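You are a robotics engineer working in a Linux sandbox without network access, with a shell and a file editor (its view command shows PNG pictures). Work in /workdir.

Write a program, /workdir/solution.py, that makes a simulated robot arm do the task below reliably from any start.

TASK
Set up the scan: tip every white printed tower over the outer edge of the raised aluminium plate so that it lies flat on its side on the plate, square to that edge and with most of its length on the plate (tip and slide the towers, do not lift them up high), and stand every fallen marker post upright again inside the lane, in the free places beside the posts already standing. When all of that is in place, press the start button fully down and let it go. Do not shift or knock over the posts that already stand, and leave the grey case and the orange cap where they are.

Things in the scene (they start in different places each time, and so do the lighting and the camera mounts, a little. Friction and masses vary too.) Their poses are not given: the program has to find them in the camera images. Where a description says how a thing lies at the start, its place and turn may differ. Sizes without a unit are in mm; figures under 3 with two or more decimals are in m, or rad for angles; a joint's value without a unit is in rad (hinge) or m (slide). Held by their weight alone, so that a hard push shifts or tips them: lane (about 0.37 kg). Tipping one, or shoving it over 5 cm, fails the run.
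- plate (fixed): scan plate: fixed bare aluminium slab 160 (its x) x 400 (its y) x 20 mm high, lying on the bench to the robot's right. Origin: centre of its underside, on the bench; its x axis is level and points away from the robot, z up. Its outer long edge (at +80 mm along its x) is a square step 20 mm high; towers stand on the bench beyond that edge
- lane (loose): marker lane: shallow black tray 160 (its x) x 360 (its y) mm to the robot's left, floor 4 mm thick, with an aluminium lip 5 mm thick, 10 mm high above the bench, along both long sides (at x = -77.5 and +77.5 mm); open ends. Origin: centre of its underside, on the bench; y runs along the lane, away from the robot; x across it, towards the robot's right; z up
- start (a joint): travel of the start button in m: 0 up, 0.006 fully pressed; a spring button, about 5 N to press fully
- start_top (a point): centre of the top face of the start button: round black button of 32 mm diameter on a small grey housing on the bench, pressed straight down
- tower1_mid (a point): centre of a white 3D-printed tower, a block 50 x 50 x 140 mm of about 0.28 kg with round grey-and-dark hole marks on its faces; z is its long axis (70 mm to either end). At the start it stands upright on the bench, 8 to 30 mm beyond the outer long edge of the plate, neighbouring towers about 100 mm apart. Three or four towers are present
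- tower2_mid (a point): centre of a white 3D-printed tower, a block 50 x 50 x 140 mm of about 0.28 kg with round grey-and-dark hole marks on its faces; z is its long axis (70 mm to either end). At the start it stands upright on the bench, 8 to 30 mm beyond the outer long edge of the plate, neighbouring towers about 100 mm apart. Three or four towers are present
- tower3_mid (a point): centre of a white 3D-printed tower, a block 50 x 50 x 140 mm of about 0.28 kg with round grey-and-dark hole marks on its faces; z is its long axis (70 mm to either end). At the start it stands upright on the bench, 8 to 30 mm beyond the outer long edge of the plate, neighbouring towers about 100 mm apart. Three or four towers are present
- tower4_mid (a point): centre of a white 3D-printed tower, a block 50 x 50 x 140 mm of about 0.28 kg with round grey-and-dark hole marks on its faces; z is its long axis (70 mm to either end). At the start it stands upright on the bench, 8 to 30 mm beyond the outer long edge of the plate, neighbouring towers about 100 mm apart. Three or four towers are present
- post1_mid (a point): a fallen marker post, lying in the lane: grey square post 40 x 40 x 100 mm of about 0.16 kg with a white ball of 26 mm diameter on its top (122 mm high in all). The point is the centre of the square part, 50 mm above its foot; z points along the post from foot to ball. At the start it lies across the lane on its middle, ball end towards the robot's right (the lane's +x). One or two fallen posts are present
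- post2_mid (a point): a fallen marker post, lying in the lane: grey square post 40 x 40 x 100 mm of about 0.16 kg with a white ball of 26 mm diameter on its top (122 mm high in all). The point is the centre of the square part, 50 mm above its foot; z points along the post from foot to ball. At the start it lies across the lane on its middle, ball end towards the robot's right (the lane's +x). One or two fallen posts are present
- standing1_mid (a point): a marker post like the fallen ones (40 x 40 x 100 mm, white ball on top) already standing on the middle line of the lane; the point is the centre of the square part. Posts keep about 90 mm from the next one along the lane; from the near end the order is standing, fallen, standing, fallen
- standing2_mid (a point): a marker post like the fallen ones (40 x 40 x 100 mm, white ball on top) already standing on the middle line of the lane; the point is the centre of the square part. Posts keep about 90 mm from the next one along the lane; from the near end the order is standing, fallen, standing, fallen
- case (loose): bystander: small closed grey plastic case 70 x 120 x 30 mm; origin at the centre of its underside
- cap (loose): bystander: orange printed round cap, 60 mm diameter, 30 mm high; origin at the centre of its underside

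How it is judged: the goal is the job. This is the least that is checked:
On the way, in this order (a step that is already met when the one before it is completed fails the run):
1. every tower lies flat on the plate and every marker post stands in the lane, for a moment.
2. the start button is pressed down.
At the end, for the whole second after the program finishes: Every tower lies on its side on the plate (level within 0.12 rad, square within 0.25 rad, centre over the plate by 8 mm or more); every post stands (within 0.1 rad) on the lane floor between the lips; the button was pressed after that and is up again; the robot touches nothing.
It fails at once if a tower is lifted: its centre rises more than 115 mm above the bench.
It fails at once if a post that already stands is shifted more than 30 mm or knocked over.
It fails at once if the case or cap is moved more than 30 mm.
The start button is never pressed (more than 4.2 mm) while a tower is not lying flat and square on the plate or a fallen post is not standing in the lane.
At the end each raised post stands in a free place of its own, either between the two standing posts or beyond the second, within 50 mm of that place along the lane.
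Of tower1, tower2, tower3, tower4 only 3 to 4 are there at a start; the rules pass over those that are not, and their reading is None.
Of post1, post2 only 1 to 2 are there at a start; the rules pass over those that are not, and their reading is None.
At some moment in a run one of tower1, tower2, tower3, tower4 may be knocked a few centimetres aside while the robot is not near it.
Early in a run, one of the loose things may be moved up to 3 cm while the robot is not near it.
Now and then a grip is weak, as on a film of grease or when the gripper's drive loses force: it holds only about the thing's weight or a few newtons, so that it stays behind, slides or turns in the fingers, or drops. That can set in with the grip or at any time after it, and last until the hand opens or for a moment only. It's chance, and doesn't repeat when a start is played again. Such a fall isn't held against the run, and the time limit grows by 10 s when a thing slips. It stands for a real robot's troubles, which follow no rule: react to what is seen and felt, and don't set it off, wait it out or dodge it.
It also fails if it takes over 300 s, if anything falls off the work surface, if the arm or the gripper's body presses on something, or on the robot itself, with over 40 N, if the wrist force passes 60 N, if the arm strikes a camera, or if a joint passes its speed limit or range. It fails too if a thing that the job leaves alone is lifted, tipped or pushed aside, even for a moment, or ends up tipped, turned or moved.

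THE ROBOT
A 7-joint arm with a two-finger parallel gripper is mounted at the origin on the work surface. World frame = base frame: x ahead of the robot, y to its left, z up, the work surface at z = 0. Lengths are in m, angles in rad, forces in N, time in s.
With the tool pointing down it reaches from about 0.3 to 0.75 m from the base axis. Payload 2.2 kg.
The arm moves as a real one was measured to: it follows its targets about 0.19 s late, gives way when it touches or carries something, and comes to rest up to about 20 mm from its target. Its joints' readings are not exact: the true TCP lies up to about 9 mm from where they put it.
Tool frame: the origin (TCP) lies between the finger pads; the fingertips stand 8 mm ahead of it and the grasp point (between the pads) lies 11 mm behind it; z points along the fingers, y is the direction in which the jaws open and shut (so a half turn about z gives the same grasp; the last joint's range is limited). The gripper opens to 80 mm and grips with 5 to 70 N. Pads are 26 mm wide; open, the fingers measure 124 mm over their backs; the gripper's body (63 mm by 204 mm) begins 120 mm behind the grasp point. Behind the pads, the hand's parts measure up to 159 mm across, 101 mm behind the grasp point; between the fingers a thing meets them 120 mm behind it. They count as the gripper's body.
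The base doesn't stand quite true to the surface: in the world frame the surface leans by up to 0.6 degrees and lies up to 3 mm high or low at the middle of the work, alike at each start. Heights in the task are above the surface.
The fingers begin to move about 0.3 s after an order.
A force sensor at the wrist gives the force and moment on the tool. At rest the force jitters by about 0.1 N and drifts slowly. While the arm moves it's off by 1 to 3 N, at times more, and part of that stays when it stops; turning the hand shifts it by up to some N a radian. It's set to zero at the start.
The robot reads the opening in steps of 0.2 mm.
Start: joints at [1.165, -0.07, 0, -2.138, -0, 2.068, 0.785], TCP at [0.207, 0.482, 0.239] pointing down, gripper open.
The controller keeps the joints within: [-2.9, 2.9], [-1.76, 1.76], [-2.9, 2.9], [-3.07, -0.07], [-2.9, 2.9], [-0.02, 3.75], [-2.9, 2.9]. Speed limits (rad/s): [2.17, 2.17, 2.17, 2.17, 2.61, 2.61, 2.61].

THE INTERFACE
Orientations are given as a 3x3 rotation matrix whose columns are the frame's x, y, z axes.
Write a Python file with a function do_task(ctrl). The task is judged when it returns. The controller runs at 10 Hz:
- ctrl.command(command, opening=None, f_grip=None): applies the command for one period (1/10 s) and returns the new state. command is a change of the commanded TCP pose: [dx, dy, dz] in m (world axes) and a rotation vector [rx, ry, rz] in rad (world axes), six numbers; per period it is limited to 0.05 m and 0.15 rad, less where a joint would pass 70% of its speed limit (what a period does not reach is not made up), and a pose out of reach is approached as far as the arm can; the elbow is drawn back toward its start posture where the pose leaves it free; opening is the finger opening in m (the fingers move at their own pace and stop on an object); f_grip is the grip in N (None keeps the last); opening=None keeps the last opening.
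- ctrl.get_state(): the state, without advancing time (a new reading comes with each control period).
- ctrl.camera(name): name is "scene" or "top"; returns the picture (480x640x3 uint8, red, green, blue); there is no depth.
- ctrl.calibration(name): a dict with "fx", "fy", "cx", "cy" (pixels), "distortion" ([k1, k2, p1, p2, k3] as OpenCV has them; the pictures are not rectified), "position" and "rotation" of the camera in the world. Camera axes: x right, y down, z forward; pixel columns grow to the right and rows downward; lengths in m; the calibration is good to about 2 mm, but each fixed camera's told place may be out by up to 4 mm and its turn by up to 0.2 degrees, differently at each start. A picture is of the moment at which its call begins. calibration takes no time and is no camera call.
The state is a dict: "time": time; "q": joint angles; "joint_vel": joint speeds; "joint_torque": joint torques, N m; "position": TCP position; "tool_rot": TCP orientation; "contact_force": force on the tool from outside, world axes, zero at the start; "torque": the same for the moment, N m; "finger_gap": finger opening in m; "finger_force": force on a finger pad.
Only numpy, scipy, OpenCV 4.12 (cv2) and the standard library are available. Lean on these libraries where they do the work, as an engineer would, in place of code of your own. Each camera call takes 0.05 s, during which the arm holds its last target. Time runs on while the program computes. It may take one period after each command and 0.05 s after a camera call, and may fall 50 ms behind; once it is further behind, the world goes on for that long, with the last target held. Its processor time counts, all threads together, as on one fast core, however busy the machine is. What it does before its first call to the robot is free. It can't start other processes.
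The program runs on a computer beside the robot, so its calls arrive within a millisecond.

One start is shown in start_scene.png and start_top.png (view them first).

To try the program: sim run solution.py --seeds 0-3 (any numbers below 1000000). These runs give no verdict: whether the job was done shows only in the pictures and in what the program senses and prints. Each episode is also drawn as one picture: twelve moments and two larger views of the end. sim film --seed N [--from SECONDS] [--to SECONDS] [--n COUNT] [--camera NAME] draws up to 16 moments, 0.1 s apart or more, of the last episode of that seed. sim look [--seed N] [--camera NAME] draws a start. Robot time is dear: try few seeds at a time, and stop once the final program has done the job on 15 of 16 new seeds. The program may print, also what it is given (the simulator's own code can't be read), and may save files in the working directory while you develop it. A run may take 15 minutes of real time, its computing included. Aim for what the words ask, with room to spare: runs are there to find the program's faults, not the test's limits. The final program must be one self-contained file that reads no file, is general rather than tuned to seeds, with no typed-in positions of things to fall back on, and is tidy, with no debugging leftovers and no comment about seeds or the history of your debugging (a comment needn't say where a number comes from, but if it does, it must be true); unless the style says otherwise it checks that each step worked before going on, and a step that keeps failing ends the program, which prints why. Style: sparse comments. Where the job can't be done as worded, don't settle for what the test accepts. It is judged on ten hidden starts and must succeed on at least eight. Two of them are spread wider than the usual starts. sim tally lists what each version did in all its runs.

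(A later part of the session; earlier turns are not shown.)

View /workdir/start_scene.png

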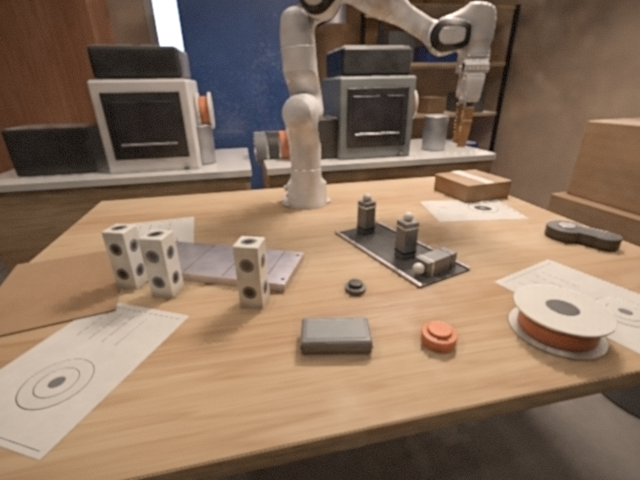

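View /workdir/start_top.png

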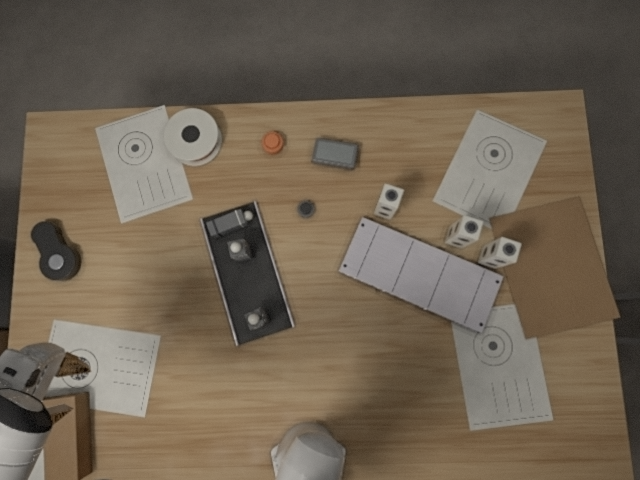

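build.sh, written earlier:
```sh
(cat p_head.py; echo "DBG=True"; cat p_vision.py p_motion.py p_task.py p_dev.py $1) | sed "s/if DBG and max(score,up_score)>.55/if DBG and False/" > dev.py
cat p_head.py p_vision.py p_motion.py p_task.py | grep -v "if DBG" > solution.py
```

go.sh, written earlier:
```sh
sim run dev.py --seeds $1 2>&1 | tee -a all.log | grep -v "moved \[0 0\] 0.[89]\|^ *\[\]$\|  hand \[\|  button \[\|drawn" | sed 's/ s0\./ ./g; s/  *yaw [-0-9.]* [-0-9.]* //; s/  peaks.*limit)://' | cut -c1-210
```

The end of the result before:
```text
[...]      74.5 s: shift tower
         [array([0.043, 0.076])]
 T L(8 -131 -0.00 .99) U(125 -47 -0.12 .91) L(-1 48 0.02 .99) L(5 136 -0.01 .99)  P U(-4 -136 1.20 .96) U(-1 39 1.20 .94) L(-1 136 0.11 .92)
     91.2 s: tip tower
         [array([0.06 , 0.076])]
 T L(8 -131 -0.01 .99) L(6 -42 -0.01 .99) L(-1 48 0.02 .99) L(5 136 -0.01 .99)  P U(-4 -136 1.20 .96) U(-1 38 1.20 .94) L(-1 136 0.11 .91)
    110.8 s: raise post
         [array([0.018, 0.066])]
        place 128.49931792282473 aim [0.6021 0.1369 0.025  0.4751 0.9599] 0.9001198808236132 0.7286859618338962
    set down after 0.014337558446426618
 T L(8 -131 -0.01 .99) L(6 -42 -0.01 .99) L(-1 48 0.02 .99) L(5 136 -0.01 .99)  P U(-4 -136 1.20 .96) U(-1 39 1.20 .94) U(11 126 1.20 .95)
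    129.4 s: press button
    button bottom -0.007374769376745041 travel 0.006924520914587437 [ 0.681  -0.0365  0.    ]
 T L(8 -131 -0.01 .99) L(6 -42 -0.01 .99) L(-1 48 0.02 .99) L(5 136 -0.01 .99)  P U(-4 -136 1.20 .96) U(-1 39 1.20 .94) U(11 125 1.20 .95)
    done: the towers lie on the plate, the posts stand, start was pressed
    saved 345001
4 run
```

```bash
cd /workdir && sh build.sh && wc solution.py && sed -n 1,480p solution.py
```

```bash
cd /workdir && sed -n '481,$p' solution.py; cat go.sh build.sh
```

```text
  920  5266 43460 solution.py
"""Tip the towers onto the scan plate, stand the fallen posts up, press start."""
import itertools
from collections import deque, namedtuple

import cv2
import numpy as np
from scipy.ndimage import maximum_filter
from scipy.optimize import linear_sum_assignment
from scipy.spatial.transform import Rotation

UP = np.array([0.0, 0.0, 1.0])
PLATE_HALF, PLATE_TOP = (0.08, 0.2), 0.02
LANE_HALF, LANE_FLOOR = (0.078, 0.18), 0.004
TOWER_HALF, TOWER_LENGTH, MARK_OFFSET = 0.025, 0.14, 0.0305
POST_HALF, POST_LENGTH, BALL_RADIUS, BALL_HEIGHT = 0.02, 0.1, 0.013, 0.109
BUTTON_TOP = 0.021
TOWER_PITCH, POST_PITCH = 0.1, 0.09

FINGERTIP, GRASP_POINT = 0.008, -0.011  # along the tool's z
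FINGER_PROFILE = ((0, 0.002), (0.04, 0.02), (0.08, 0.033), (0.12, 0.039))  # behind the tip, thickness
CLEAR_HEIGHT, HOVER_HEIGHT = 0.18, 0.24
LIGHT_GRIP, FIRM_GRIP = 5.0, 35.0


class Failure(Exception):
    """The job cannot go on."""


class Retry(Exception):
    """A step went wrong; look again and start it anew."""


def heading(yaw):
    return np.array([np.cos(yaw), np.sin(yaw), 0.0])


def wrap(angle, period=2 * np.pi):
    return (angle + period / 2) % period - period / 2


def turn(rotvec):
    return Rotation.from_rotvec(rotvec).as_matrix()


def rotvec(matrix):
    return Rotation.from_matrix(matrix).as_rotvec()


class Pose(namedtuple("Pose", "x y yaw")):
    """A place and turn on the bench."""

    def at(self, x=0.0, y=0.0, z=0.0):
        return np.array([self.x, self.y, z]) + x * heading(self.yaw) + y * heading(self.yaw + np.pi / 2)

    def place(self, x, y, yaw=0.0):
        return Pose(*self.at(x, y)[:2], self.yaw + yaw)

    def local(self, other):
        x, y, _ = turn(-self.yaw * UP) @ (other.at() - self.at())
        return Pose(x, y, wrap(other.yaw - self.yaw))


# ---------------------------------------------------------------- vision

Patch = namedtuple("Patch", "points shade normal")
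Thing = namedtuple("Thing", "pose upright score roll", defaults=[0.0])
RING = np.array([[heading(angle) for angle in np.arange(0, 2 * np.pi, 0.3)]])


def tower_box(tower):
    if tower.upright:
        return tower.pose, TOWER_HALF, TOWER_HALF, TOWER_LENGTH
    return tower.pose, TOWER_LENGTH / 2, TOWER_HALF, PLATE_TOP + 2 * TOWER_HALF


def post_box(post):
    if post.upright:
        return post.pose, POST_HALF + 0.003, POST_HALF + 0.003, LANE_FLOOR + BALL_HEIGHT + 0.003
    return post.pose.place(0.011, 0), 0.061, POST_HALF, LANE_FLOOR + 2 * POST_HALF


def box_corners(pose, half_x, half_y, height):
    return np.array([pose.at(x, y, z) for x in (-half_x, half_x) for y in (-half_y, half_y) for z in (0, height)])


def grid(half_u, half_v, step):
    axes = [np.linspace(-h, h, int(round(2 * h / step)) + 1) for h in (half_u, half_v)]
    return [a.ravel() for a in np.meshgrid(*axes)]


def soft(distance):
    """1 inside an outline, 0 outside, blurred like the pictures."""
    return np.clip(0.5 - distance / 0.005, 0, 1)


def in_box(u, v, half_u, half_v):
    return soft(np.maximum(abs(u) - half_u, abs(v) - half_v))


def in_disc(u, v, radius):
    return soft(np.hypot(u, v) - radius)


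def hole_mark(u, v):
    return 0.5 * in_disc(u, v, 0.015) + 0.3 * in_disc(u, v, 0.0095)


def flat_patch(u, v, height, shade):
    return Patch(np.column_stack([u, v, height + 0 * u]), shade, UP)


def standing_tower_model(rim):
    """With a positive rim it takes in some darker background, which shows the tower's turn."""
    u, v = grid(TOWER_HALF + rim, TOWER_HALF + rim, 0.003)
    faces = [flat_patch(u, v, TOWER_LENGTH, 0.4 * in_box(u, v, TOWER_HALF, TOWER_HALF) - hole_mark(u, v))]
    u, v = grid(TOWER_HALF + min(rim, 0.003), 0.052, 0.004)
    shade = 0.3 * soft(abs(u) - TOWER_HALF) - hole_mark(u, abs(v) - MARK_OFFSET)
    points = np.column_stack([TOWER_HALF + 0 * u, u, v + TOWER_LENGTH / 2])
    for yaw in np.arange(4) * np.pi / 2:
        faces.append(Patch(points @ turn(yaw * UP).T, shade, heading(yaw)))
    return faces


def lying_tower_model(height, roll, sides):
    u, v = grid(TOWER_LENGTH / 2 - 0.004, TOWER_HALF - 0.003, 0.003)
    top = flat_patch(u, v, TOWER_HALF, -hole_mark(abs(u) - MARK_OFFSET, v))
    rolls = [turn([roll + side * np.pi / 2, 0, 0]) for side in sides]
    return [Patch(top.points @ r.T + height * UP, top.shade, r @ UP) for r in rolls]


def standing_post_model(sight):
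    """The ball against the post's own top, seen along `sight`."""
    u, v = grid(0.018, 0.018, 0.002)
    keep = np.hypot(u, v) < 0.0185
    u, v = u[keep], v[keep]
    du, dv = sight[:2] / -sight[2] * (BALL_HEIGHT - POST_LENGTH)
    return [flat_patch(u, v, LANE_FLOOR + POST_LENGTH, in_disc(u - du, v - dv, BALL_RADIUS - 0.001))]


def lying_post_model(left, right):
    """The post and so much dark floor to either side of it."""
    u, v = grid(0.066, 0.03, 0.003)
    keep = (v < POST_HALF + left) & (v > -POST_HALF - right)
    u, v = u[keep] + 0.008, v[keep]
    ball = in_disc(u - (BALL_HEIGHT - POST_LENGTH / 2), v, BALL_RADIUS - 0.001)
    height = LANE_FLOOR + np.where(u > POST_LENGTH / 2, POST_HALF + 0.004, 2 * POST_HALF)
    bands = 0.45 + 0.3 * soft(abs(u - 0.035) - 0.002) - 0.25 * soft(abs(u + 0.03) - 0.002)
    return [flat_patch(u, v, height, np.maximum(ball, bands * in_box(u, v, POST_LENGTH / 2, POST_HALF)))]


def housing_model():
    u, v = grid(0.032, 0.032, 0.003)
    return [flat_patch(u, v, 0.006, in_disc(u, v, 0.024))]


def button_top_model():
    u, v = grid(0.021, 0.021, 0.002)
    keep = np.hypot(u, v) < 0.0215
    return [flat_patch(u[keep], v[keep], BUTTON_TOP, -in_disc(u[keep], v[keep], 0.016))]


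def outline_model(half, height, band):
    u, v = grid(half[0] + band, half[1] + band, 0.002)
    keep = (abs(u) > half[0] - band) | (abs(v) > half[1] - band)
    u, v = u[keep][::3], v[keep][::3]
    return [flat_patch(u, v, height, in_box(u, v, *half))]


class View:
    """A few averaged pictures of one camera, with its geometry."""

    CORNER, SPAN = np.array([0.15, -0.65]), (0.75, 1.2)

    def __init__(self, ctrl, name, frames=2):
        self.cal = ctrl.calibration(name)
        self.eye = np.asarray(self.cal["position"])
        self.rgb = np.mean([ctrl.camera(name) for _ in range(frames)], axis=0, dtype=np.float32)
        red, self.blue = self.rgb[..., 0], self.rgb[..., 2].copy()
        self.warmth = cv2.GaussianBlur((red - self.blue) / (red + self.blue + 10), (0, 0), 0.7)

    def project(self, points):
        cal = self.cal
        p = (points - self.eye) @ np.asarray(cal["rotation"])
        x, y = p[..., 0] / p[..., 2], p[..., 1] / p[..., 2]
        k1, k2, p1, p2, k3 = cal["distortion"]
        r2 = x * x + y * y
        radial = 1 + r2 * (k1 + r2 * (k2 + r2 * k3))
        u = x * radial + 2 * p1 * x * y + p2 * (r2 + 2 * x * x)
        v = y * radial + 2 * p2 * x * y + p1 * (r2 + 2 * y * y)
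        return np.stack([cal["fx"] * u + cal["cx"], cal["fy"] * v + cal["cy"]], -1).astype(np.float32)

    def sample(self, image, points):
        return cv2.remap(image, self.project(points), None, cv2.INTER_LINEAR, borderMode=cv2.BORDER_REPLICATE)

    def along_ray(self, point, height):
        return self.eye + (point - self.eye) * (height - self.eye[2]) / (point[2] - self.eye[2])

    def plan(self, image, height, step):
        """The picture redrawn as a map of a level plane, and the place of each cell."""
        x, y = np.meshgrid(*[c + np.arange(0, s, step) for c, s in zip(self.CORNER, self.SPAN)], indexing="ij")
        cells = np.dstack([x, y, height + 0 * x])
        return self.sample(image, cells), cells

    def score(self, image, model, poses):
        """Correlation of the picture with the model's visible faces, for each pose."""
        poses = np.atleast_2d(poses)
        rot = turn(poses[:, 2:] * UP)
        origin = poses * [1, 1, 0]
        sight = self.eye - origin
        total, weights = 0.0, 1e-9
        for face in model:
            facing = np.maximum(np.sum(rot @ face.normal * sight, axis=1), 0) * len(face.shade)
            if facing.any():
                seen = self.sample(image, face.points @ rot.transpose(0, 2, 1) + origin[:, None])
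                shade = (face.shade - face.shade.mean()) / face.shade.std()
                total = total + facing * (seen @ shade) / (len(shade) * (seen.std(axis=1) + 1e-6))
                weights = weights + facing
        return total / weights

    def fit(self, image, model, guesses, shift=0.004, swing=0.08):
        """Refine the best of the guessed poses."""
        poses = np.atleast_2d(guesses)
        moves = np.array(list(itertools.product((0, -1, 1), repeat=3))) * [shift, shift, swing]
        for scale in (1, 1, 0.5, 0.5, 0.25, 0.12):
            poses = poses[np.argmax(self.score(image, model, poses))] + scale * moves
        scores = self.score(image, model, poses)
        return Pose(*poses[np.argmax(scores)]), float(scores.max())

    def spots(self, image, height, radius, shade, least):
        """Places on a level plane that look like a round pattern, best first."""
        step = 0.003
        n = int(radius / step)
        plan, cells = self.plan(image, height, step)
        template = shade(*np.mgrid[-n:n + 1, -n:n + 1] * step).astype(np.float32)
        match = cv2.matchTemplate(plan, template, cv2.TM_CCOEFF_NORMED)
        peaks = (match == maximum_filter(match, 9)) & (match > least)
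        return cells[n:-n, n:-n][peaks][np.argsort(-match[peaks])]

    def greyness(self):
        """1 where the picture has no colour, 0 on the wooden bench."""
        bench = np.percentile(self.plan(self.warmth, 0, 0.01)[0], 65)
        return np.clip(2 - 2.5 * self.warmth / bench, 0, 1).astype(np.float32)

    def darkness(self):
        bench = np.median(self.plan(self.rgb[..., 1].copy(), 0, 0.01)[0])
        return np.clip(2.25 - 3 * self.rgb[..., 1] / bench, 0, 1).astype(np.float32)

    def rectangle(self, image, half, height):
        """The rectangle of that size which stands out most in a 0..1 image."""
        step, n = 0.008, 30
        plan, cells = self.plan(image, height, step)
        x, y = np.mgrid[-n:n + 1, -n:n + 1] * step
        best = (-np.inf, None)
        for yaw in np.arange(0, np.pi, 0.05):
            u, v = x * np.cos(yaw) + y * np.sin(yaw), y * np.cos(yaw) - x * np.sin(yaw)
            inside = in_box(u, v, *half)
            rim = in_box(u, v, half[0] + 0.024, half[1] + 0.024) - inside
            kernel = (inside / inside.sum() - 0.7 * rim / rim.sum()).astype(np.float32)
            match = cv2.filter2D(plan, -1, kernel, borderType=cv2.BORDER_CONSTANT)
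            if match.max() > best[0]:
                best = (match.max(), (*cells.reshape(-1, 3)[match.argmax(), :2], yaw))
        return self.fit(image, outline_model(half, height, 0.008), best[1], swing=0.02)


def find_lane(view):
    lane, score = view.rectangle(view.greyness() * (1 + view.darkness()) / 2, LANE_HALF, LANE_FLOOR + 0.002)
    if score < 0.5:
        raise Retry("the lane is not in sight")
    return lane if heading(lane.yaw + np.pi / 2) @ lane.at() > 0 else lane.place(0, 0, np.pi)


def find_plate(view, lane):
    grey = view.greyness()
    cv2.fillConvexPoly(grey, cv2.convexHull(np.int32(view.project(box_corners(lane, *LANE_HALF, 0.01)))), 0)
    plate, score = view.rectangle(grey, PLATE_HALF, PLATE_TOP)
    if score < 0.5:
        raise Retry("the plate is not in sight")
    return plate if heading(plate.yaw) @ plate.at() > 0 else plate.place(0, 0, np.pi)


def distinct(things, apart):
    kept = []
    for thing in sorted(things, key=lambda t: -t.score):
        if all(np.linalg.norm(thing.pose.at() - k.pose.at()) > apart for k in kept):
            kept.append(thing)
    return kept


def over_plate(plate, pose, margin=0.0):
    return np.all(np.abs(plate.local(pose)[:2]) < np.add(PLATE_HALF, margin))


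def find_marks(view, plate):
    """Dark spots on white near the plate."""
    grey, marks = view.greyness(), []
    for spot in view.spots(view.blue, TOWER_LENGTH, 0.019, lambda u, v: -hole_mark(u, v), 0.45):
        centre, around = (np.median(view.sample(view.blue, spot + r * RING)) for r in (0.004, 0.019))
        near = over_plate(plate, Pose(*view.along_ray(spot, 0.07)), 0.2)
        if near and centre < 0.85 * around and np.median(view.sample(grey, spot + 0.019 * RING)) > 0.6:
            marks.append(spot)
    return marks


def fit_lying_tower(view, plate, marks):
    """The tower with these two marks on top: flat on the plate or the bench, or leaning on the plate's edge."""
    def fit(height, roll, sides=(-1, 0, 1)):
        normal = turn([roll, 0, 0]) @ UP
        a, b = (view.along_ray(m, height + TOWER_HALF * normal[2]) for m in marks)
        guess = Pose(*(a + b)[:2] / 2, np.arctan2(*(b - a)[1::-1])).place(0, -TOWER_HALF * normal[1])
        pose, score = view.fit(view.blue, lying_tower_model(height, roll, sides), guess, swing=0.04)
        return Thing(pose, False, score, roll)

    tower = fit(PLATE_TOP + TOWER_HALF, 0.0, sides=(0,))
    if over_plate(plate, tower.pose, -0.002):
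        return tower
    rolls = (0.0, -0.48, 0.48, -0.7, 0.7)
    return max((fit(TOWER_HALF * (np.cos(r) + abs(np.sin(r))), r) for r in rolls), key=lambda t: t.score)


def find_towers(view, plate):
    """Towers by their hole marks, in order along the plate. A lying one's x is its long axis."""
    marks, readings = find_marks(view, plate), []
    faces, outlined = standing_tower_model(-0.003), standing_tower_model(0.006)
    for pair in itertools.combinations(marks, 2):
        a, b = (view.along_ray(m, 0.06) for m in pair)
        if abs(np.linalg.norm(b - a) - 2 * MARK_OFFSET) < 0.009:
            readings.append((fit_lying_tower(view, plate, pair), pair))
    for mark in marks:
        guesses = [(*mark[:2], yaw) for yaw in np.arange(0, np.pi / 2, 0.1)]
        if view.score(view.blue, faces, guesses).max() > 0.35:
            pose, _ = view.fit(view.blue, outlined, guesses)
            score = view.score(view.blue, faces, pose)[0]
            readings.append((Thing(pose, True, score), [mark]))
    towers, outlines = [], []
    for tower, own in sorted(readings, key=lambda reading: -reading[0].score):
        taken = any(cv2.pointPolygonTest(o, view.project(m).tolist(), False) > 0 for o in outlines for m in own)
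        if not taken and tower.score > (0.74 if tower.upright else 0.78):
            towers.append(tower)
            outlines.append(cv2.convexHull(view.project(box_corners(*tower_box(tower)))))
    return sorted(distinct(towers, 0.04)[:4], key=lambda t: plate.local(t.pose).y)


def fit_lying_post(view, image, lane, ball):
    """Either side may be left out of the match, as it can be seen against something bright."""
    guesses = [ball.place(0, 0, yaw).place(POST_LENGTH / 2 - BALL_HEIGHT, 0) for yaw in np.arange(0, 6.3, 0.1)]
    fits = []
    for margins in ((0.011, 0.011), (0.011, -0.003), (-0.003, 0.011)):
        model = lying_post_model(*margins)
        if view.score(image, model, guesses).max() < 0.5:
            continue
        pose, score = view.fit(image, model, guesses, swing=0.05)
        score -= 0.04 * (min(margins) < 0)
        white, body = (np.median(view.sample(image, p + 0.006 * RING))
                       for p in (ball.at(z=LANE_FLOOR + POST_HALF), pose.at(z=LANE_FLOOR + 2 * POST_HALF)))
        across_middle = np.all(np.abs(lane.local(pose)) < (0.025, 0.17, 0.35))
        if score > (0.64 if across_middle else 0.73 if white > 1.15 * body else 0.81):
            fits.append(Thing(pose, False, score))
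    return max(fits, key=lambda fit: fit.score, default=None)


def fit_standing_post(view, spot):
    model = standing_post_model(spot - view.eye)
    pose, score = view.fit(view.blue, model, (*spot[:2], 0), swing=0)
    seen, shade = view.sample(view.blue, pose.at() + model[0].points[None])[0], model[0].shade
    stands_out = np.median(seen[shade == 1]) > 1.2 * np.percentile(seen[shade == 0], 85)
    return Thing(pose, True, score) if stands_out and score > 0.75 else None


def find_posts(view, lane, expected):
    """Posts by their white balls, in order along the lane. A lying one's x points to its ball."""
    floor = np.median(view.sample(view.blue, np.array([[lane.at(x, y) for x, y in zip(*grid(0.06, 0.16, 0.02))]])))
    image = floor + view.greyness() * (view.blue - floor)  # the bench made as dark as the lane
    posts = []
    for spot in view.spots(image, LANE_FLOOR + BALL_HEIGHT, 0.016, lambda u, v: in_disc(u, v, 0.012), 0.25):
        ball = Pose(*view.along_ray(spot, LANE_FLOOR + POST_HALF)[:2], 0)
        near = np.all(np.abs(lane.local(ball)[:2]) < (0.19, 0.27))
        if near and view.sample(image, spot[None, None])[0, 0] > 1.4 * floor:
            posts.append(fit_lying_post(view, image, lane, ball) or fit_standing_post(view, spot))
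    posts = distinct(filter(None, posts), 0.035)
    fallen = [p for p in posts if not p.upright][:2]
    standing = [p for p in posts if p.upright][:max(2, expected - len(fallen))]
    return sorted(fallen + standing, key=lambda p: lane.local(p.pose).y)


def find_button(view):
    """A small round patch of dark grey on the bare bench."""
    grey, red, model, found = view.greyness(), view.rgb[..., 0].copy(), housing_model(), []
    for spot in view.spots(grey, 0.006, 0.032, lambda u, v: in_disc(u, v, 0.024), 0.55):
        pose, score = view.fit(grey, model, (*spot[:2], 0), swing=0)
        housing, bench = (np.median(view.sample(red, pose.at(z=0.006) + r * RING)) for r in (0.019, 0.036))
        if score > 0.65 and housing < 0.85 * bench:
            found.append(Thing(pose, True, score))
    if not found:
        raise Retry("the start button is not in sight")
    rough = max(found, key=lambda t: t.score).pose
    guesses = [rough.place(x, y) for x, y in zip(*grid(0.012, 0.012, 0.001))]
    top = view.score(view.blue, button_top_model(), guesses)  # negative if the top glares
    return guesses[np.argmax(view.score(grey, model, guesses) + 0.6 * np.maximum(top, -0.5 * top))]


def find_hand_error(view, position, rotation):
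    """How far the joints' readings put the shut fingers from where they are seen, at equal height."""
    wedge = np.array([(x * (0.007 + 0.05 * depth), y * width, FINGERTIP - depth)
                      for depth, width in FINGER_PROFILE for x in (-1, 1) for y in (-1, 1)])
    told = position + wedge @ rotation.T
    height = told[:8, 2].mean()
    told = np.array([view.along_ray(p, height)[:2] for p in told])
    step, search = 0.001, 25
    corner = told.min(axis=0) - 0.012
    size = ((told.max(axis=0) + 0.012 - corner) / step).astype(int)
    whole, front = np.zeros((2, *size), np.uint8)
    for mask, points in ((whole, told), (front, told[:12])):
        hull = cv2.convexHull(np.int32((points - corner)[:, ::-1] / step * 16))
        cv2.fillConvexPoly(mask, hull, 255, cv2.LINE_AA, 4)
    sharp, blurred = (cv2.GaussianBlur(np.float32(whole), (0, 0), sigma) for sigma in (1.5, 3.5))
    edges = (sharp - blurred) * (cv2.dilate(front, np.ones((15, 15))) > 0)
    x, y = np.mgrid[-search:size[0] + search, -search:size[1] + search] * step
    orange = np.clip(view.rgb[..., 0] - 1.15 * view.blue, 0, None)
    seen = view.sample(orange, np.dstack([x + corner[0], y + corner[1], height + 0 * x]))
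    match = cv2.matchTemplate(seen, edges, cv2.TM_CCOEFF)
    shift = np.array(np.unravel_index(match.argmax(), match.shape)) - search
    if match.max() < 3 * np.abs(edges).sum() or np.abs(shift).max() == search:
        raise Retry("the fingers are not where they should be in the picture")
    return -shift * step


def has_moved(before, after, box):
    """Whether a box on the bench has shifted between two views of one camera."""
    corners = before.project(box_corners(*box))
    (u0, v0), (u1, v1), pad = corners.min(axis=0).astype(int), corners.max(axis=0).astype(int), 16
    if min(u0, v0) < pad:
        return False
    window = after.blue[v0 - pad:v1 + pad, u0 - pad:u1 + pad]
    old, new = (cv2.Laplacian(cv2.GaussianBlur(i, (0, 0), 1.5), -1) for i in (before.blue[v0:v1, u0:u1], window))
    match = cv2.matchTemplate(new, old, cv2.TM_CCOEFF_NORMED)
    return match[pad - 1:pad + 2, pad - 1:pad + 2].max() < max(match.max() - 0.03, 0.4)


# ---------------------------------------------------------------- motion
# An aim is (x, y, z of the grasp point, heading of the jaws' travel, tilt about that direction).

def tool_rotation(aim):
    jaws = heading(aim[3])
    return turn(jaws * aim[4]) @ np.column_stack([np.cross(UP, jaws), jaws, -UP])


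def aim_at(point, jaws, tilt=0.0):
    """Of the two equal grasps, the one that keeps the last joint near the middle of its range."""
    middle = np.arctan2(point[1], point[0]) - np.pi / 4
    flipped = abs(wrap(jaws - middle)) > np.pi / 2
    return np.r_[point, middle + wrap(jaws - middle, np.pi), -tilt if flipped else tilt]


def raised(aim, by):
    return aim + [0, 0, by, 0, 0]


def at_height(aim, z):
    return raised(aim, z - aim[2])


def stretch(aim):
    """Distance from the shoulder to the wrist, as a share of the straight arm's."""
    axis = tool_rotation(aim)[:, 2]
    arm = aim[:3] - 0.293 * axis - 0.333 * UP
    return np.hypot(arm @ axis, np.linalg.norm(np.cross(arm, axis)) - 0.088) / 0.719


def clearance(aim, opening, boxes):
    """Least distance from the hand to boxes given as (pose, half x, half y, height)."""
    depth = np.arange(0, 0.125, 0.005)
    thickness = np.interp(depth, *zip(*FINGER_PROFILE)) + 0.002
    hand = [(x, side * (opening / 2 + share * t), FINGERTIP - GRASP_POINT - d) for d, t in zip(depth, thickness)
            for x in (-0.013, 0, 0.013) for side in (-1, 1) for share in (0, 0.5, 1)]
    hand += [(x, y, z) for x, y in zip(*grid(0.032, 0.102, 0.016)) for z in (-0.12, -0.15, -0.18)]
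    points = aim[:3] + np.array(hand) @ tool_rotation(aim).T
    least = 1.0
    for pose, half_x, half_y, height in boxes:
        beyond = np.abs((points - pose.at()) @ turn(pose.yaw * UP)) - [half_x, half_y, height]
        least = min(least, np.min(np.linalg.norm(np.maximum(beyond, 0), axis=1) + np.minimum(beyond.max(axis=1), 0)))
```

```text
    return least


class Arm:
    """Follows aims, integrating away the sag and friction of the joints."""

    PROPORTIONAL = np.repeat([0.35, 0.0], 3)
    INTEGRAL = np.repeat([0.2, 0.04], 3)

    def __init__(self, ctrl):
        self.ctrl = ctrl
        self.offset, self.twist = np.zeros(3), 0.0
        rot = ctrl.get_state()["tool_rot"]
        self.home = np.r_[self.position(), np.arctan2(rot[1, 1], rot[0, 1]), 0]
        self.aim, self.miss = self.home, np.zeros(6)
        self.sent = deque([self.target(self.aim)] * 3, maxlen=3)

    def error(self, rot):
        """Told minus true position: an offset, and a part across the fingers that grows as they lean."""
        return self.offset + self.twist * np.cross(UP, rot[:, 2])

    def position(self):
        state = self.ctrl.get_state()
        return state["position"] + GRASP_POINT * state["tool_rot"][:, 2] - self.error(state["tool_rot"])

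    def force(self):
        return np.array(self.ctrl.get_state()["contact_force"])

    def gap(self):
        return self.ctrl.get_state()["finger_gap"]

    def target(self, aim):
        rot = tool_rotation(aim)
        return aim[:3] - GRASP_POINT * rot[:, 2] + self.error(rot), rot

    def step(self, aim, gain=1.0, **fingers):
        state = self.ctrl.get_state()
        (pos, rot), (last_pos, last_rot), (due_pos, due_rot) = self.target(aim), self.sent[-1], self.sent[0]
        miss = np.r_[due_pos - state["position"], rotvec(due_rot @ state["tool_rot"].T)]
        correction = gain * self.INTEGRAL * miss + self.PROPORTIONAL * (miss - self.miss)
        self.ctrl.command(np.r_[pos - last_pos, rotvec(rot @ last_rot.T)] + correction, **fingers)
        self.sent.append((pos, rot))
        self.aim, self.miss = aim, miss

    def hold(self, periods, gain=1.0):
        for _ in range(periods):
            self.step(self.aim, gain)

    def stop(self):
        self.step(np.r_[self.position(), self.aim[3:]], gain=0)
        self.hold(2, gain=0)

    def arrive(self):
        self.hold(3)
        if np.linalg.norm(self.position() - self.aim[:3]) > 0.008:
            raise Retry("the arm does not get to its target")

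    def follow(self, path, seconds, limit=25.0, holding=0.0):
        """Run through path(0..1), watching the force and that the fingers stay `holding` apart."""
        rest = self.force()
        for t in np.linspace(0, 1, max(int(seconds * 10), 3) + 1)[1:]:
            self.step(path(t * t * (3 - 2 * t)))
            blocked = np.linalg.norm(self.force() - rest) > limit
            if blocked or self.gap() < holding:
                self.stop()
                raise Retry("the hand ran into something" if blocked else "the grip was lost")

    def move(self, aim, speed=0.15, **watch):
        start = self.aim
        seconds = max(np.linalg.norm(aim[:3] - start[:3]) / speed, np.abs(aim[3:] - start[3:]).max() / 0.7)
        self.follow(lambda s: start + s * (aim - start), seconds + 0.2, **watch)

    def travel(self, aim):
        """Rise clear of everything, then swing about the base to above the aim."""
        if self.aim[2] < CLEAR_HEIGHT:
            self.move(at_height(self.aim, CLEAR_HEIGHT + 0.01), speed=0.15)
        start, end = (np.r_[np.hypot(*a[:2]), np.arctan2(a[1], a[0]), a[2:]] for a in (self.aim, aim))

        def path(s):
            radius, bearing, z, jaws, tilt = start + s * (end - start)
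            return np.r_[radius * heading(bearing)[:2], z + 0.02 * np.sin(np.pi * s), jaws, tilt]
        self.follow(path, 0.4 + np.max(np.abs(end - start) / [0.25, 0.8, 0.25, 1.0, 0.65]))

    def feel_down(self, distance, force=3.5, speed=0.015):
        """Go down slowly until pushed back by `force`; the (height, push) felt on the way."""
        rest, bottom, felt = self.force()[2], self.aim[2] - distance, []
        while self.aim[2] > bottom:
            self.step(raised(self.aim, -speed / 10), gain=0.7)
            felt.append((self.position()[2], self.force()[2] - rest))
            if felt[-1][1] > force:
                self.stop()
                return felt
        raise Retry("nothing was felt below the hand")

    def set_fingers(self, opening, force=None):
        self.step(self.aim, opening=opening, f_grip=force)

    def wait_for_fingers(self):
        self.hold(4)
        for _ in range(12):
            gap = self.gap()
            self.hold(1)
            if abs(self.gap() - gap) < 0.0005:
                return

    def let_go(self, opening):
        self.set_fingers(opening)
        self.wait_for_fingers()
        self.move(raised(self.aim, 0.045), speed=0.04)


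# ---------------------------------------------------------------- the job

Grasp = namedtuple("Grasp", "aim width bulk opening room")


def plan_grasp(aim, width, boxes, roll=0.0):
    """Share the room beside a thing between the fingers' inner and outer sides."""
    bulk = width * (np.cos(roll) + abs(np.sin(roll)))
    room = clearance(aim, bulk, boxes)
    return Grasp(aim, width, bulk, min(bulk + np.clip(room, 0.008, 0.026), 0.08), room)


def roomiest(grasps):
    """The first grasp with ample room and reach, or else the one nearest to that."""
    return max(grasps, key=lambda g: min(g.room, 0.018) - max(stretch(g.aim) - 0.97, 0))


class Job:
    TOWER_GRIP = (0.007, 0.124)  # outward of the axis, above the foot
    TOWER_REST = 0.01  # plate x of a laid tower's centre
    HUDDLE = 0.9  # laid towers are drawn together, away from the plate's ends
    LEAST_ROOM = 0.004

    def __init__(self, ctrl):
        self.ctrl, self.arm = ctrl, Arm(ctrl)
        self.plate = self.button = self.grasp = None
        self.measured = False
        self.fixed_posts = []
        self.tower_count = self.post_count = 3
        self.pressed = False

    def look(self):
        if np.linalg.norm(self.arm.aim - self.arm.home) > 0.001:
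            self.arm.travel(self.arm.home)
        self.arm.hold(2)
        self.top, self.side = View(self.ctrl, "top"), View(self.ctrl, "scene", 1)
        self.lane = find_lane(self.top)
        if self.plate is None:
            self.plate, self.button = find_plate(self.top, self.lane), find_button(self.top)
        self.towers = find_towers(self.top, self.plate)
        self.posts = find_posts(self.top, self.lane, self.post_count)
        if not (self.tower_count <= len(self.towers) <= 4 and self.post_count <= len(self.posts) <= 4):
            raise Retry(f"{len(self.towers)} towers and {len(self.posts)} posts are in sight")
        self.tower_count, self.post_count = len(self.towers), len(self.posts)
        self.sort_posts()

    def boxes(self, but):
        boxes = [tower_box(t) for t in self.towers if t is not but] + [post_box(p) for p in self.posts if p is not but]
        return boxes + [(self.button, 0.02, 0.02, BUTTON_TOP + 0.01)]

    def show_fingers(self, ground, jaws, tilt):
        aim = aim_at(self.top.along_ray(ground, 0.21), jaws, tilt)
        aim[:3] += 0.03 * tool_rotation(aim)[:, 2]
        self.arm.travel(aim)
        self.arm.hold(6)
        state = self.ctrl.get_state()
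        return View(self.ctrl, "top"), np.array(state["position"]), np.array(state["tool_rot"])

    def measure_hand(self):
        """Show the shut fingers to the top camera against grey, leaning either way, and feel the plate's height."""
        arm = self.arm
        arm.set_fingers(0.0, FIRM_GRIP)
        shots = [self.show_fingers(self.lane.at(0, 0.03), self.lane.yaw + np.pi / 2, -0.8),
                 self.show_fingers(self.plate.at(0, 0, PLATE_TOP), self.plate.yaw, 0.8)]
        touch = aim_at(self.plate.at(-0.04, 0, PLATE_TOP + FINGERTIP - GRASP_POINT), self.plate.yaw + np.pi / 2)
        arm.travel(at_height(touch, CLEAR_HEIGHT + 0.02))
        arm.move(raised(touch, 0.016), speed=0.12, limit=10)
        arm.feel_down(0.04)
        high = arm.aim[2] - touch[2]
        arm.travel(arm.home)
        if abs(high) > 0.014:
            raise Retry("the plate is not felt at its height")
        errors = [find_hand_error(view, position - high * UP, rot) for view, position, rot in shots]
        # The last unknown takes up the outline's length, which says little about where the fingers grip.
        terms = [np.column_stack([np.eye(2), np.cross(UP, rot[:, 2])[:2], rot[:2, 2]]) for _, _, rot in shots]
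        x, y, arm.twist, _ = np.linalg.solve(np.vstack(terms), np.concatenate(errors))
        arm.offset, self.measured = np.array([x, y, high]), True

    def hover(self, aim, boxes):
        """Go above the aim and make sure that the boxes are still where they were seen."""
        self.arm.travel(at_height(aim, HOVER_HEIGHT))
        self.arm.hold(3)
        now = View(self.ctrl, "scene", 1)
        if any(has_moved(self.side, now, box) for box in boxes):
            raise Retry("something was moved while the arm was on its way")

    def take(self, box, grasp, force):
        """Go down around a thing in one stroke, so that no joint has to reverse, and grip it."""
        arm = self.arm
        arm.set_fingers(grasp.opening)
        self.hover(grasp.aim, [box])
        self.grasp = grasp
        arm.follow(lambda s: at_height(grasp.aim, HOVER_HEIGHT + s * (grasp.aim[2] - HOVER_HEIGHT)), 3.6, limit=6)
        arm.arrive()
        arm.set_fingers(0.0, force)
        arm.wait_for_fingers()
        if not grasp.width - 0.008 < arm.gap() < grasp.bulk + 0.008:
            raise Retry(f"the fingers closed to {arm.gap() * 1000:.0f} mm instead of {grasp.width * 1000:.0f} mm")

    def let_go(self):
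        grasp, self.grasp = self.grasp, None
        if grasp:
            self.arm.let_go(min(grasp.opening, grasp.bulk + 0.02))

    def carry(self, start, goal, period, lift, drop):
        """Move what is held from one pose on the bench to another, just clear of the ground."""
        arm, holding = self.arm, self.grasp.width - 0.01
        arm.move(raised(arm.aim, lift), speed=0.03, holding=holding)
        spin = wrap(goal.yaw - start.yaw, period)
        point = goal.at() + turn(spin * UP) @ (arm.aim[:3] - start.at())
        arm.move(np.r_[point, arm.aim[3] + spin, arm.aim[4]], speed=0.04, limit=12, holding=holding)
        arm.hold(3)
        arm.feel_down(drop + 0.025)
        self.let_go()

    # towers

    def lies_well(self, tower):
        x, y, yaw = self.plate.local(tower.pose)
        return not tower.upright and abs(x) < 0.055 and abs(y) < 0.18 and abs(wrap(yaw, np.pi)) < 0.14

    def tipping_path(self, x, y, angle):
        """The grasp point of a tower at plate (x, y) that rolls over its foot's edge, then over the plate's."""
        out, up = self.TOWER_GRIP
        gap = x - TOWER_HALF - PLATE_HALF[0]
        pivot = np.array([PLATE_HALF[0] + gap, 0.0])
        if angle > np.arctan2(gap, PLATE_TOP):
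            pivot, up = np.array([PLATE_HALF[0], PLATE_TOP]), up - np.hypot(gap, PLATE_TOP)
        c, s = np.cos(angle), np.sin(angle)
        along, height = pivot + up * np.array([-s, c]) + (TOWER_HALF + out) * np.array([c, s])
        return aim_at(self.plate.at(along, y, height), self.plate.yaw + np.pi / 2)

    def resting_aim(self, slot):
        out, up = self.TOWER_GRIP
        point = self.plate.at(self.TOWER_REST + TOWER_LENGTH / 2 - up, self.HUDDLE * slot, PLATE_TOP + TOWER_HALF + out)
        return aim_at(point, self.plate.yaw + np.pi / 2)

    def tipping_grasp(self, tower, slot):
        """The grasp for tipping, or None if the tower has no free way to its slot."""
        x, y, yaw = self.plate.local(tower.pose)
        yaw = wrap(yaw, np.pi / 2)
        if not (-0.005 < x - TOWER_HALF - PLATE_HALF[0] < 0.042 and abs(y) < 0.172 and abs(yaw) < 0.4):
            return None
        pose, boxes = self.plate.place(x, y, yaw), self.boxes(tower)
        out, up = self.TOWER_GRIP
        grasp = plan_grasp(aim_at(pose.at(out, 0, up), pose.yaw + np.pi / 2), 2 * TOWER_HALF, boxes)
        way = [self.tipping_path(x, y, angle) for angle in (0, np.pi / 2)] + [self.resting_aim(slot)]
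        room = min(grasp.room, *(clearance(aim, grasp.width, boxes) for aim in way))
        laid = [self.plate.local(t.pose).y for t in self.towers if not t.upright]
        free = all(abs(other - own) > 0.07 for other in laid for own in (y, self.HUDDLE * slot))
        return grasp if free and room > 0.01 and abs(y - slot) < 0.045 else None

    def tip_tower(self, tower, grasp, slot):
        """Pinch the top so lightly that it is a hinge, draw it over the edge, then slide it home."""
        arm, holding = self.arm, grasp.width - 0.01
        x, y, _ = self.plate.local(tower.pose)
        self.take(tower_box(tower), grasp, LIGHT_GRIP)
        arm.move(self.tipping_path(x, y, 0), speed=0.03, holding=holding)
        arm.follow(lambda s: self.tipping_path(x, y, s * np.pi / 2), 3.5, holding=holding)
        arm.hold(2)
        arm.set_fingers(0.0, FIRM_GRIP / 2)
        arm.stop()
        arm.move(at_height(self.resting_aim(slot), arm.aim[2] + 0.002), speed=0.03, holding=holding)
        arm.hold(2)
        self.let_go()

    def shifting_grasp(self, tower):
        if tower.upright:
            aims = [aim_at(tower.pose.at(z=self.TOWER_GRIP[1]), tower.pose.yaw + quarter) for quarter in (0, np.pi / 2)]
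        else:
            height = 0.044 + PLATE_TOP * over_plate(self.plate, tower.pose)
            aims = [aim_at(tower.pose.at(along, 0, height), tower.pose.yaw + np.pi / 2)
                    for along in (0, -0.025, 0.025, -0.05, 0.05)]
        return roomiest(plan_grasp(aim, 2 * TOWER_HALF, self.boxes(tower), tower.roll) for aim in aims)

    def shift_tower(self, tower, grasp, slot):
        """Put a displaced tower back in line, standing or lying as it is."""
        self.take(tower_box(tower), grasp, FIRM_GRIP)
        if tower.upright:
            self.carry(tower.pose, self.plate.place(PLATE_HALF[0] + 0.02 + TOWER_HALF, slot), np.pi / 2, 0.005, 0.005)
        else:
            lift = 0.005 if over_plate(self.plate, tower.pose) else PLATE_TOP + 0.01
            self.carry(tower.pose, self.plate.place(0, self.HUDDLE * slot), np.pi, lift, 0.01)

    def next_tower_step(self):
        slots = TOWER_PITCH * np.array([-1.5, -0.5, 0.5, 1.5])
        ys = np.array([self.plate.local(t.pose).y / (1 if t.upright else self.HUDDLE) for t in self.towers])
        slots = slots[linear_sum_assignment((ys[:, None] - slots) ** 2)[1]]
        for tower, slot in zip(self.towers[::-1], slots[::-1]):
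            grasp = tower.upright and self.tipping_grasp(tower, slot)
            if grasp:
                return self.tip_tower, tower, grasp, slot
        options = []
        for tower, slot, astray in zip(self.towers, slots, abs(ys - slots)):
            if astray > 0.012 or not self.lies_well(tower):
                grasp = self.shifting_grasp(tower)
                if grasp.room > self.LEAST_ROOM:
                    options.append((astray + 0.005 * (not self.lies_well(tower)), tower, grasp, slot))
        if not options:
            raise Retry("there is no room to take hold of a tower")
        return self.shift_tower, *max(options, key=lambda option: option[0])[1:]

    # posts

    def sort_posts(self):
        """Tell the two posts that stood at the start from the others, and give each of those a free place."""
        standing = [p for p in self.posts if p.upright]
        if len(standing) < 2 or (not self.fixed_posts and len(standing) > 2):
            raise Retry(f"{len(standing)} posts seem to stand")
        ys = np.array([self.lane.local(p.pose).y for p in standing])
        self.fixed_posts = self.fixed_posts or list(ys)
        near, far = (np.argmin(abs(ys - y)) for y in self.fixed_posts)
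        places = np.array([(ys[near] + ys[far]) / 2, min(ys[far] + POST_PITCH, LANE_HALF[1] - 0.035)])
        others = [p for p in self.posts if p is not standing[near] and p is not standing[far]]
        misses = np.array([[self.lane.local(p.pose).y] for p in others]) - places
        self.post_places = list(zip(others, places[linear_sum_assignment(misses ** 2)[1]]))

    def stands_well(self, post, place):
        x, y, _ = self.lane.local(post.pose)
        return post.upright and abs(x) < 0.035 and abs(y - place) < 0.025 and abs(y) < LANE_HALF[1] - POST_HALF

    def raising_path(self, post, start, place, s):
        """The aim when a post, gripped at `start`, is turned upright about its middle, its foot just off the floor."""
        angle, sense = s * np.pi / 2, -np.sign(start[4])
        lying = post.pose.at(z=LANE_FLOOR + POST_HALF)
        lift = 0.012 if abs(self.lane.local(post.pose).x) < 0.025 else 0.02
        height = POST_LENGTH / 2 * np.sin(angle) + POST_HALF * (np.cos(angle) - 1) + lift
        centre = lying + s * (self.lane.at(0, place) - post.pose.at()) + height * UP
        spin = s * s * wrap(self.lane.yaw - post.pose.yaw, np.pi)
        lever = turn(spin * UP) @ turn(sense * angle * heading(start[3])) @ (start[:3] - lying)
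        return np.r_[centre + lever, start[3] + spin, start[4] + sense * angle]

    def raising_grasp(self, post, place):
        """Near the ball end, so that gravity turns a slipping post upright, with the hand leaning that way."""
        boxes, best = self.boxes(post), (-np.inf, None)
        for along, tilt in itertools.product((0.028, 0.036, 0.01, -0.015), np.radians([45, 55, 35, 65, 25])):
            aim = aim_at(post.pose.at(along, 0, LANE_FLOOR + POST_HALF + 0.001), post.pose.yaw + np.pi / 2, tilt)
            grasp = plan_grasp(aim, 2 * POST_HALF, boxes)
            way = [self.raising_path(post, aim, place, s) for s in (0.25, 0.5, 0.75, 1)]
            room = min(grasp.room, *(clearance(a, grasp.width, boxes) for a in way))
            merit = min(room, 0.018) - max(max(map(stretch, [aim, *way])) - 0.97, 0)
            if merit > best[0]:
                best = merit, grasp._replace(room=room)
            if merit >= 0.018:
                break
        return best[1]

    def raise_post(self, post, grasp, place):
        arm, holding = self.arm, grasp.width - 0.01
        self.take(post_box(post), grasp, FIRM_GRIP)
        arm.move(self.raising_path(post, grasp.aim, place, 0), speed=0.03, holding=holding)
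        arm.follow(lambda s: self.raising_path(post, grasp.aim, place, s), 4.0, limit=15, holding=holding)
        arm.hold(3)
        arm.feel_down(0.05, force=3)
        self.let_go()

    def shift_post(self, post, grasp, place):
        self.take(post_box(post), grasp, FIRM_GRIP)
        self.carry(post.pose, self.lane.place(0, place), np.pi / 2, 0.016, 0.016)

    def next_post_step(self):
        for post, place in self.post_places:
            if self.stands_well(post, place):
                continue
            if post.upright:
                aims = [aim_at(post.pose.at(z=0.085), self.lane.yaw + quarter) for quarter in (np.pi / 2, 0)]
                step, grasp = self.shift_post, roomiest(plan_grasp(a, 2 * POST_HALF, self.boxes(post)) for a in aims)
            else:
                step, grasp = self.raise_post, self.raising_grasp(post, place)
            if grasp.room > self.LEAST_ROOM:
                return step, post, grasp, place
        raise Retry("there is no room to take hold of a post")

    # button

    def press_button(self):
        arm, button = self.arm, self.button
        aim = aim_at(button.at(z=BUTTON_TOP + FINGERTIP - GRASP_POINT), np.arctan2(button.y, button.x) - np.pi / 2)
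        arm.set_fingers(0.0, FIRM_GRIP)
        self.hover(aim, map(tower_box, self.towers))
        arm.move(raised(aim, 0.012), speed=0.08, limit=10)
        pushed = [height for height, push in arm.feel_down(0.05, force=12, speed=0.012) if push > 2]
        arm.move(raised(aim, 0.02), speed=0.05)
        if pushed[0] - pushed[-1] < 0.0025:
            raise Retry("the button did not give way")
        self.pressed = True

    def things_left(self):
        return (sum(not self.lies_well(tower) for tower in self.towers),
                sum(not self.stands_well(*pair) for pair in self.post_places))

    def next_step(self):
        towers, posts = self.things_left()
        if not self.measured:
            return (self.measure_hand,)
        if not towers and not posts:
            return None if self.pressed else (self.press_button,)
        self.pressed = False
        return self.next_tower_step() if towers else self.next_post_step()

    def run(self):
        left, tries, trouble = np.inf, 0, None
        while self.ctrl.get_state()["time"] < 280:
            tries += 1
            try:
                self.let_go()
                self.look()
                if sum(self.things_left()) < left:
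                    tries, trouble = 0, None
                left, step = sum(self.things_left()), self.next_step()
                if step is None:
                    return
                if tries < 6:
                    print(f"{self.ctrl.get_state()['time']:5.1f} s: {step[0].__name__.replace('_', ' ')}")
                    step[0](*step[1:])
            except Retry as why:
                print(f"  setback: {why}")
                trouble = why
            if tries >= 6:
                raise Failure(f"six tries brought no progress: {trouble or 'the steps left nothing in its place'}")
        raise Failure("the time is up")


def do_task(ctrl):
    try:
        Job(ctrl).run()
        print("done: the towers lie on the plate, the posts stand, start was pressed")
    except Failure as why:
        print(f"gave up: {why}")
sim run dev.py --seeds $1 2>&1 | tee -a all.log | grep -v "moved \[0 0\] 0.[89]\|^ *\[\]$\|  hand \[\|  button \[\|drawn" | sed 's/ s0\./ ./g; s/  *yaw [-0-9.]* [-0-9.]* //; s/  peaks.*limit)://' | cut -c1-210
(cat p_head.py; echo "DBG=True"; cat p_vision.py p_motion.py p_task.py p_dev.py $1) | sed "s/if DBG and max(score,up_score)>.55/if DBG and False/" > dev.py
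cat p_head.py p_vision.py p_motion.py p_task.py | grep -v "if DBG" > solution.py
```

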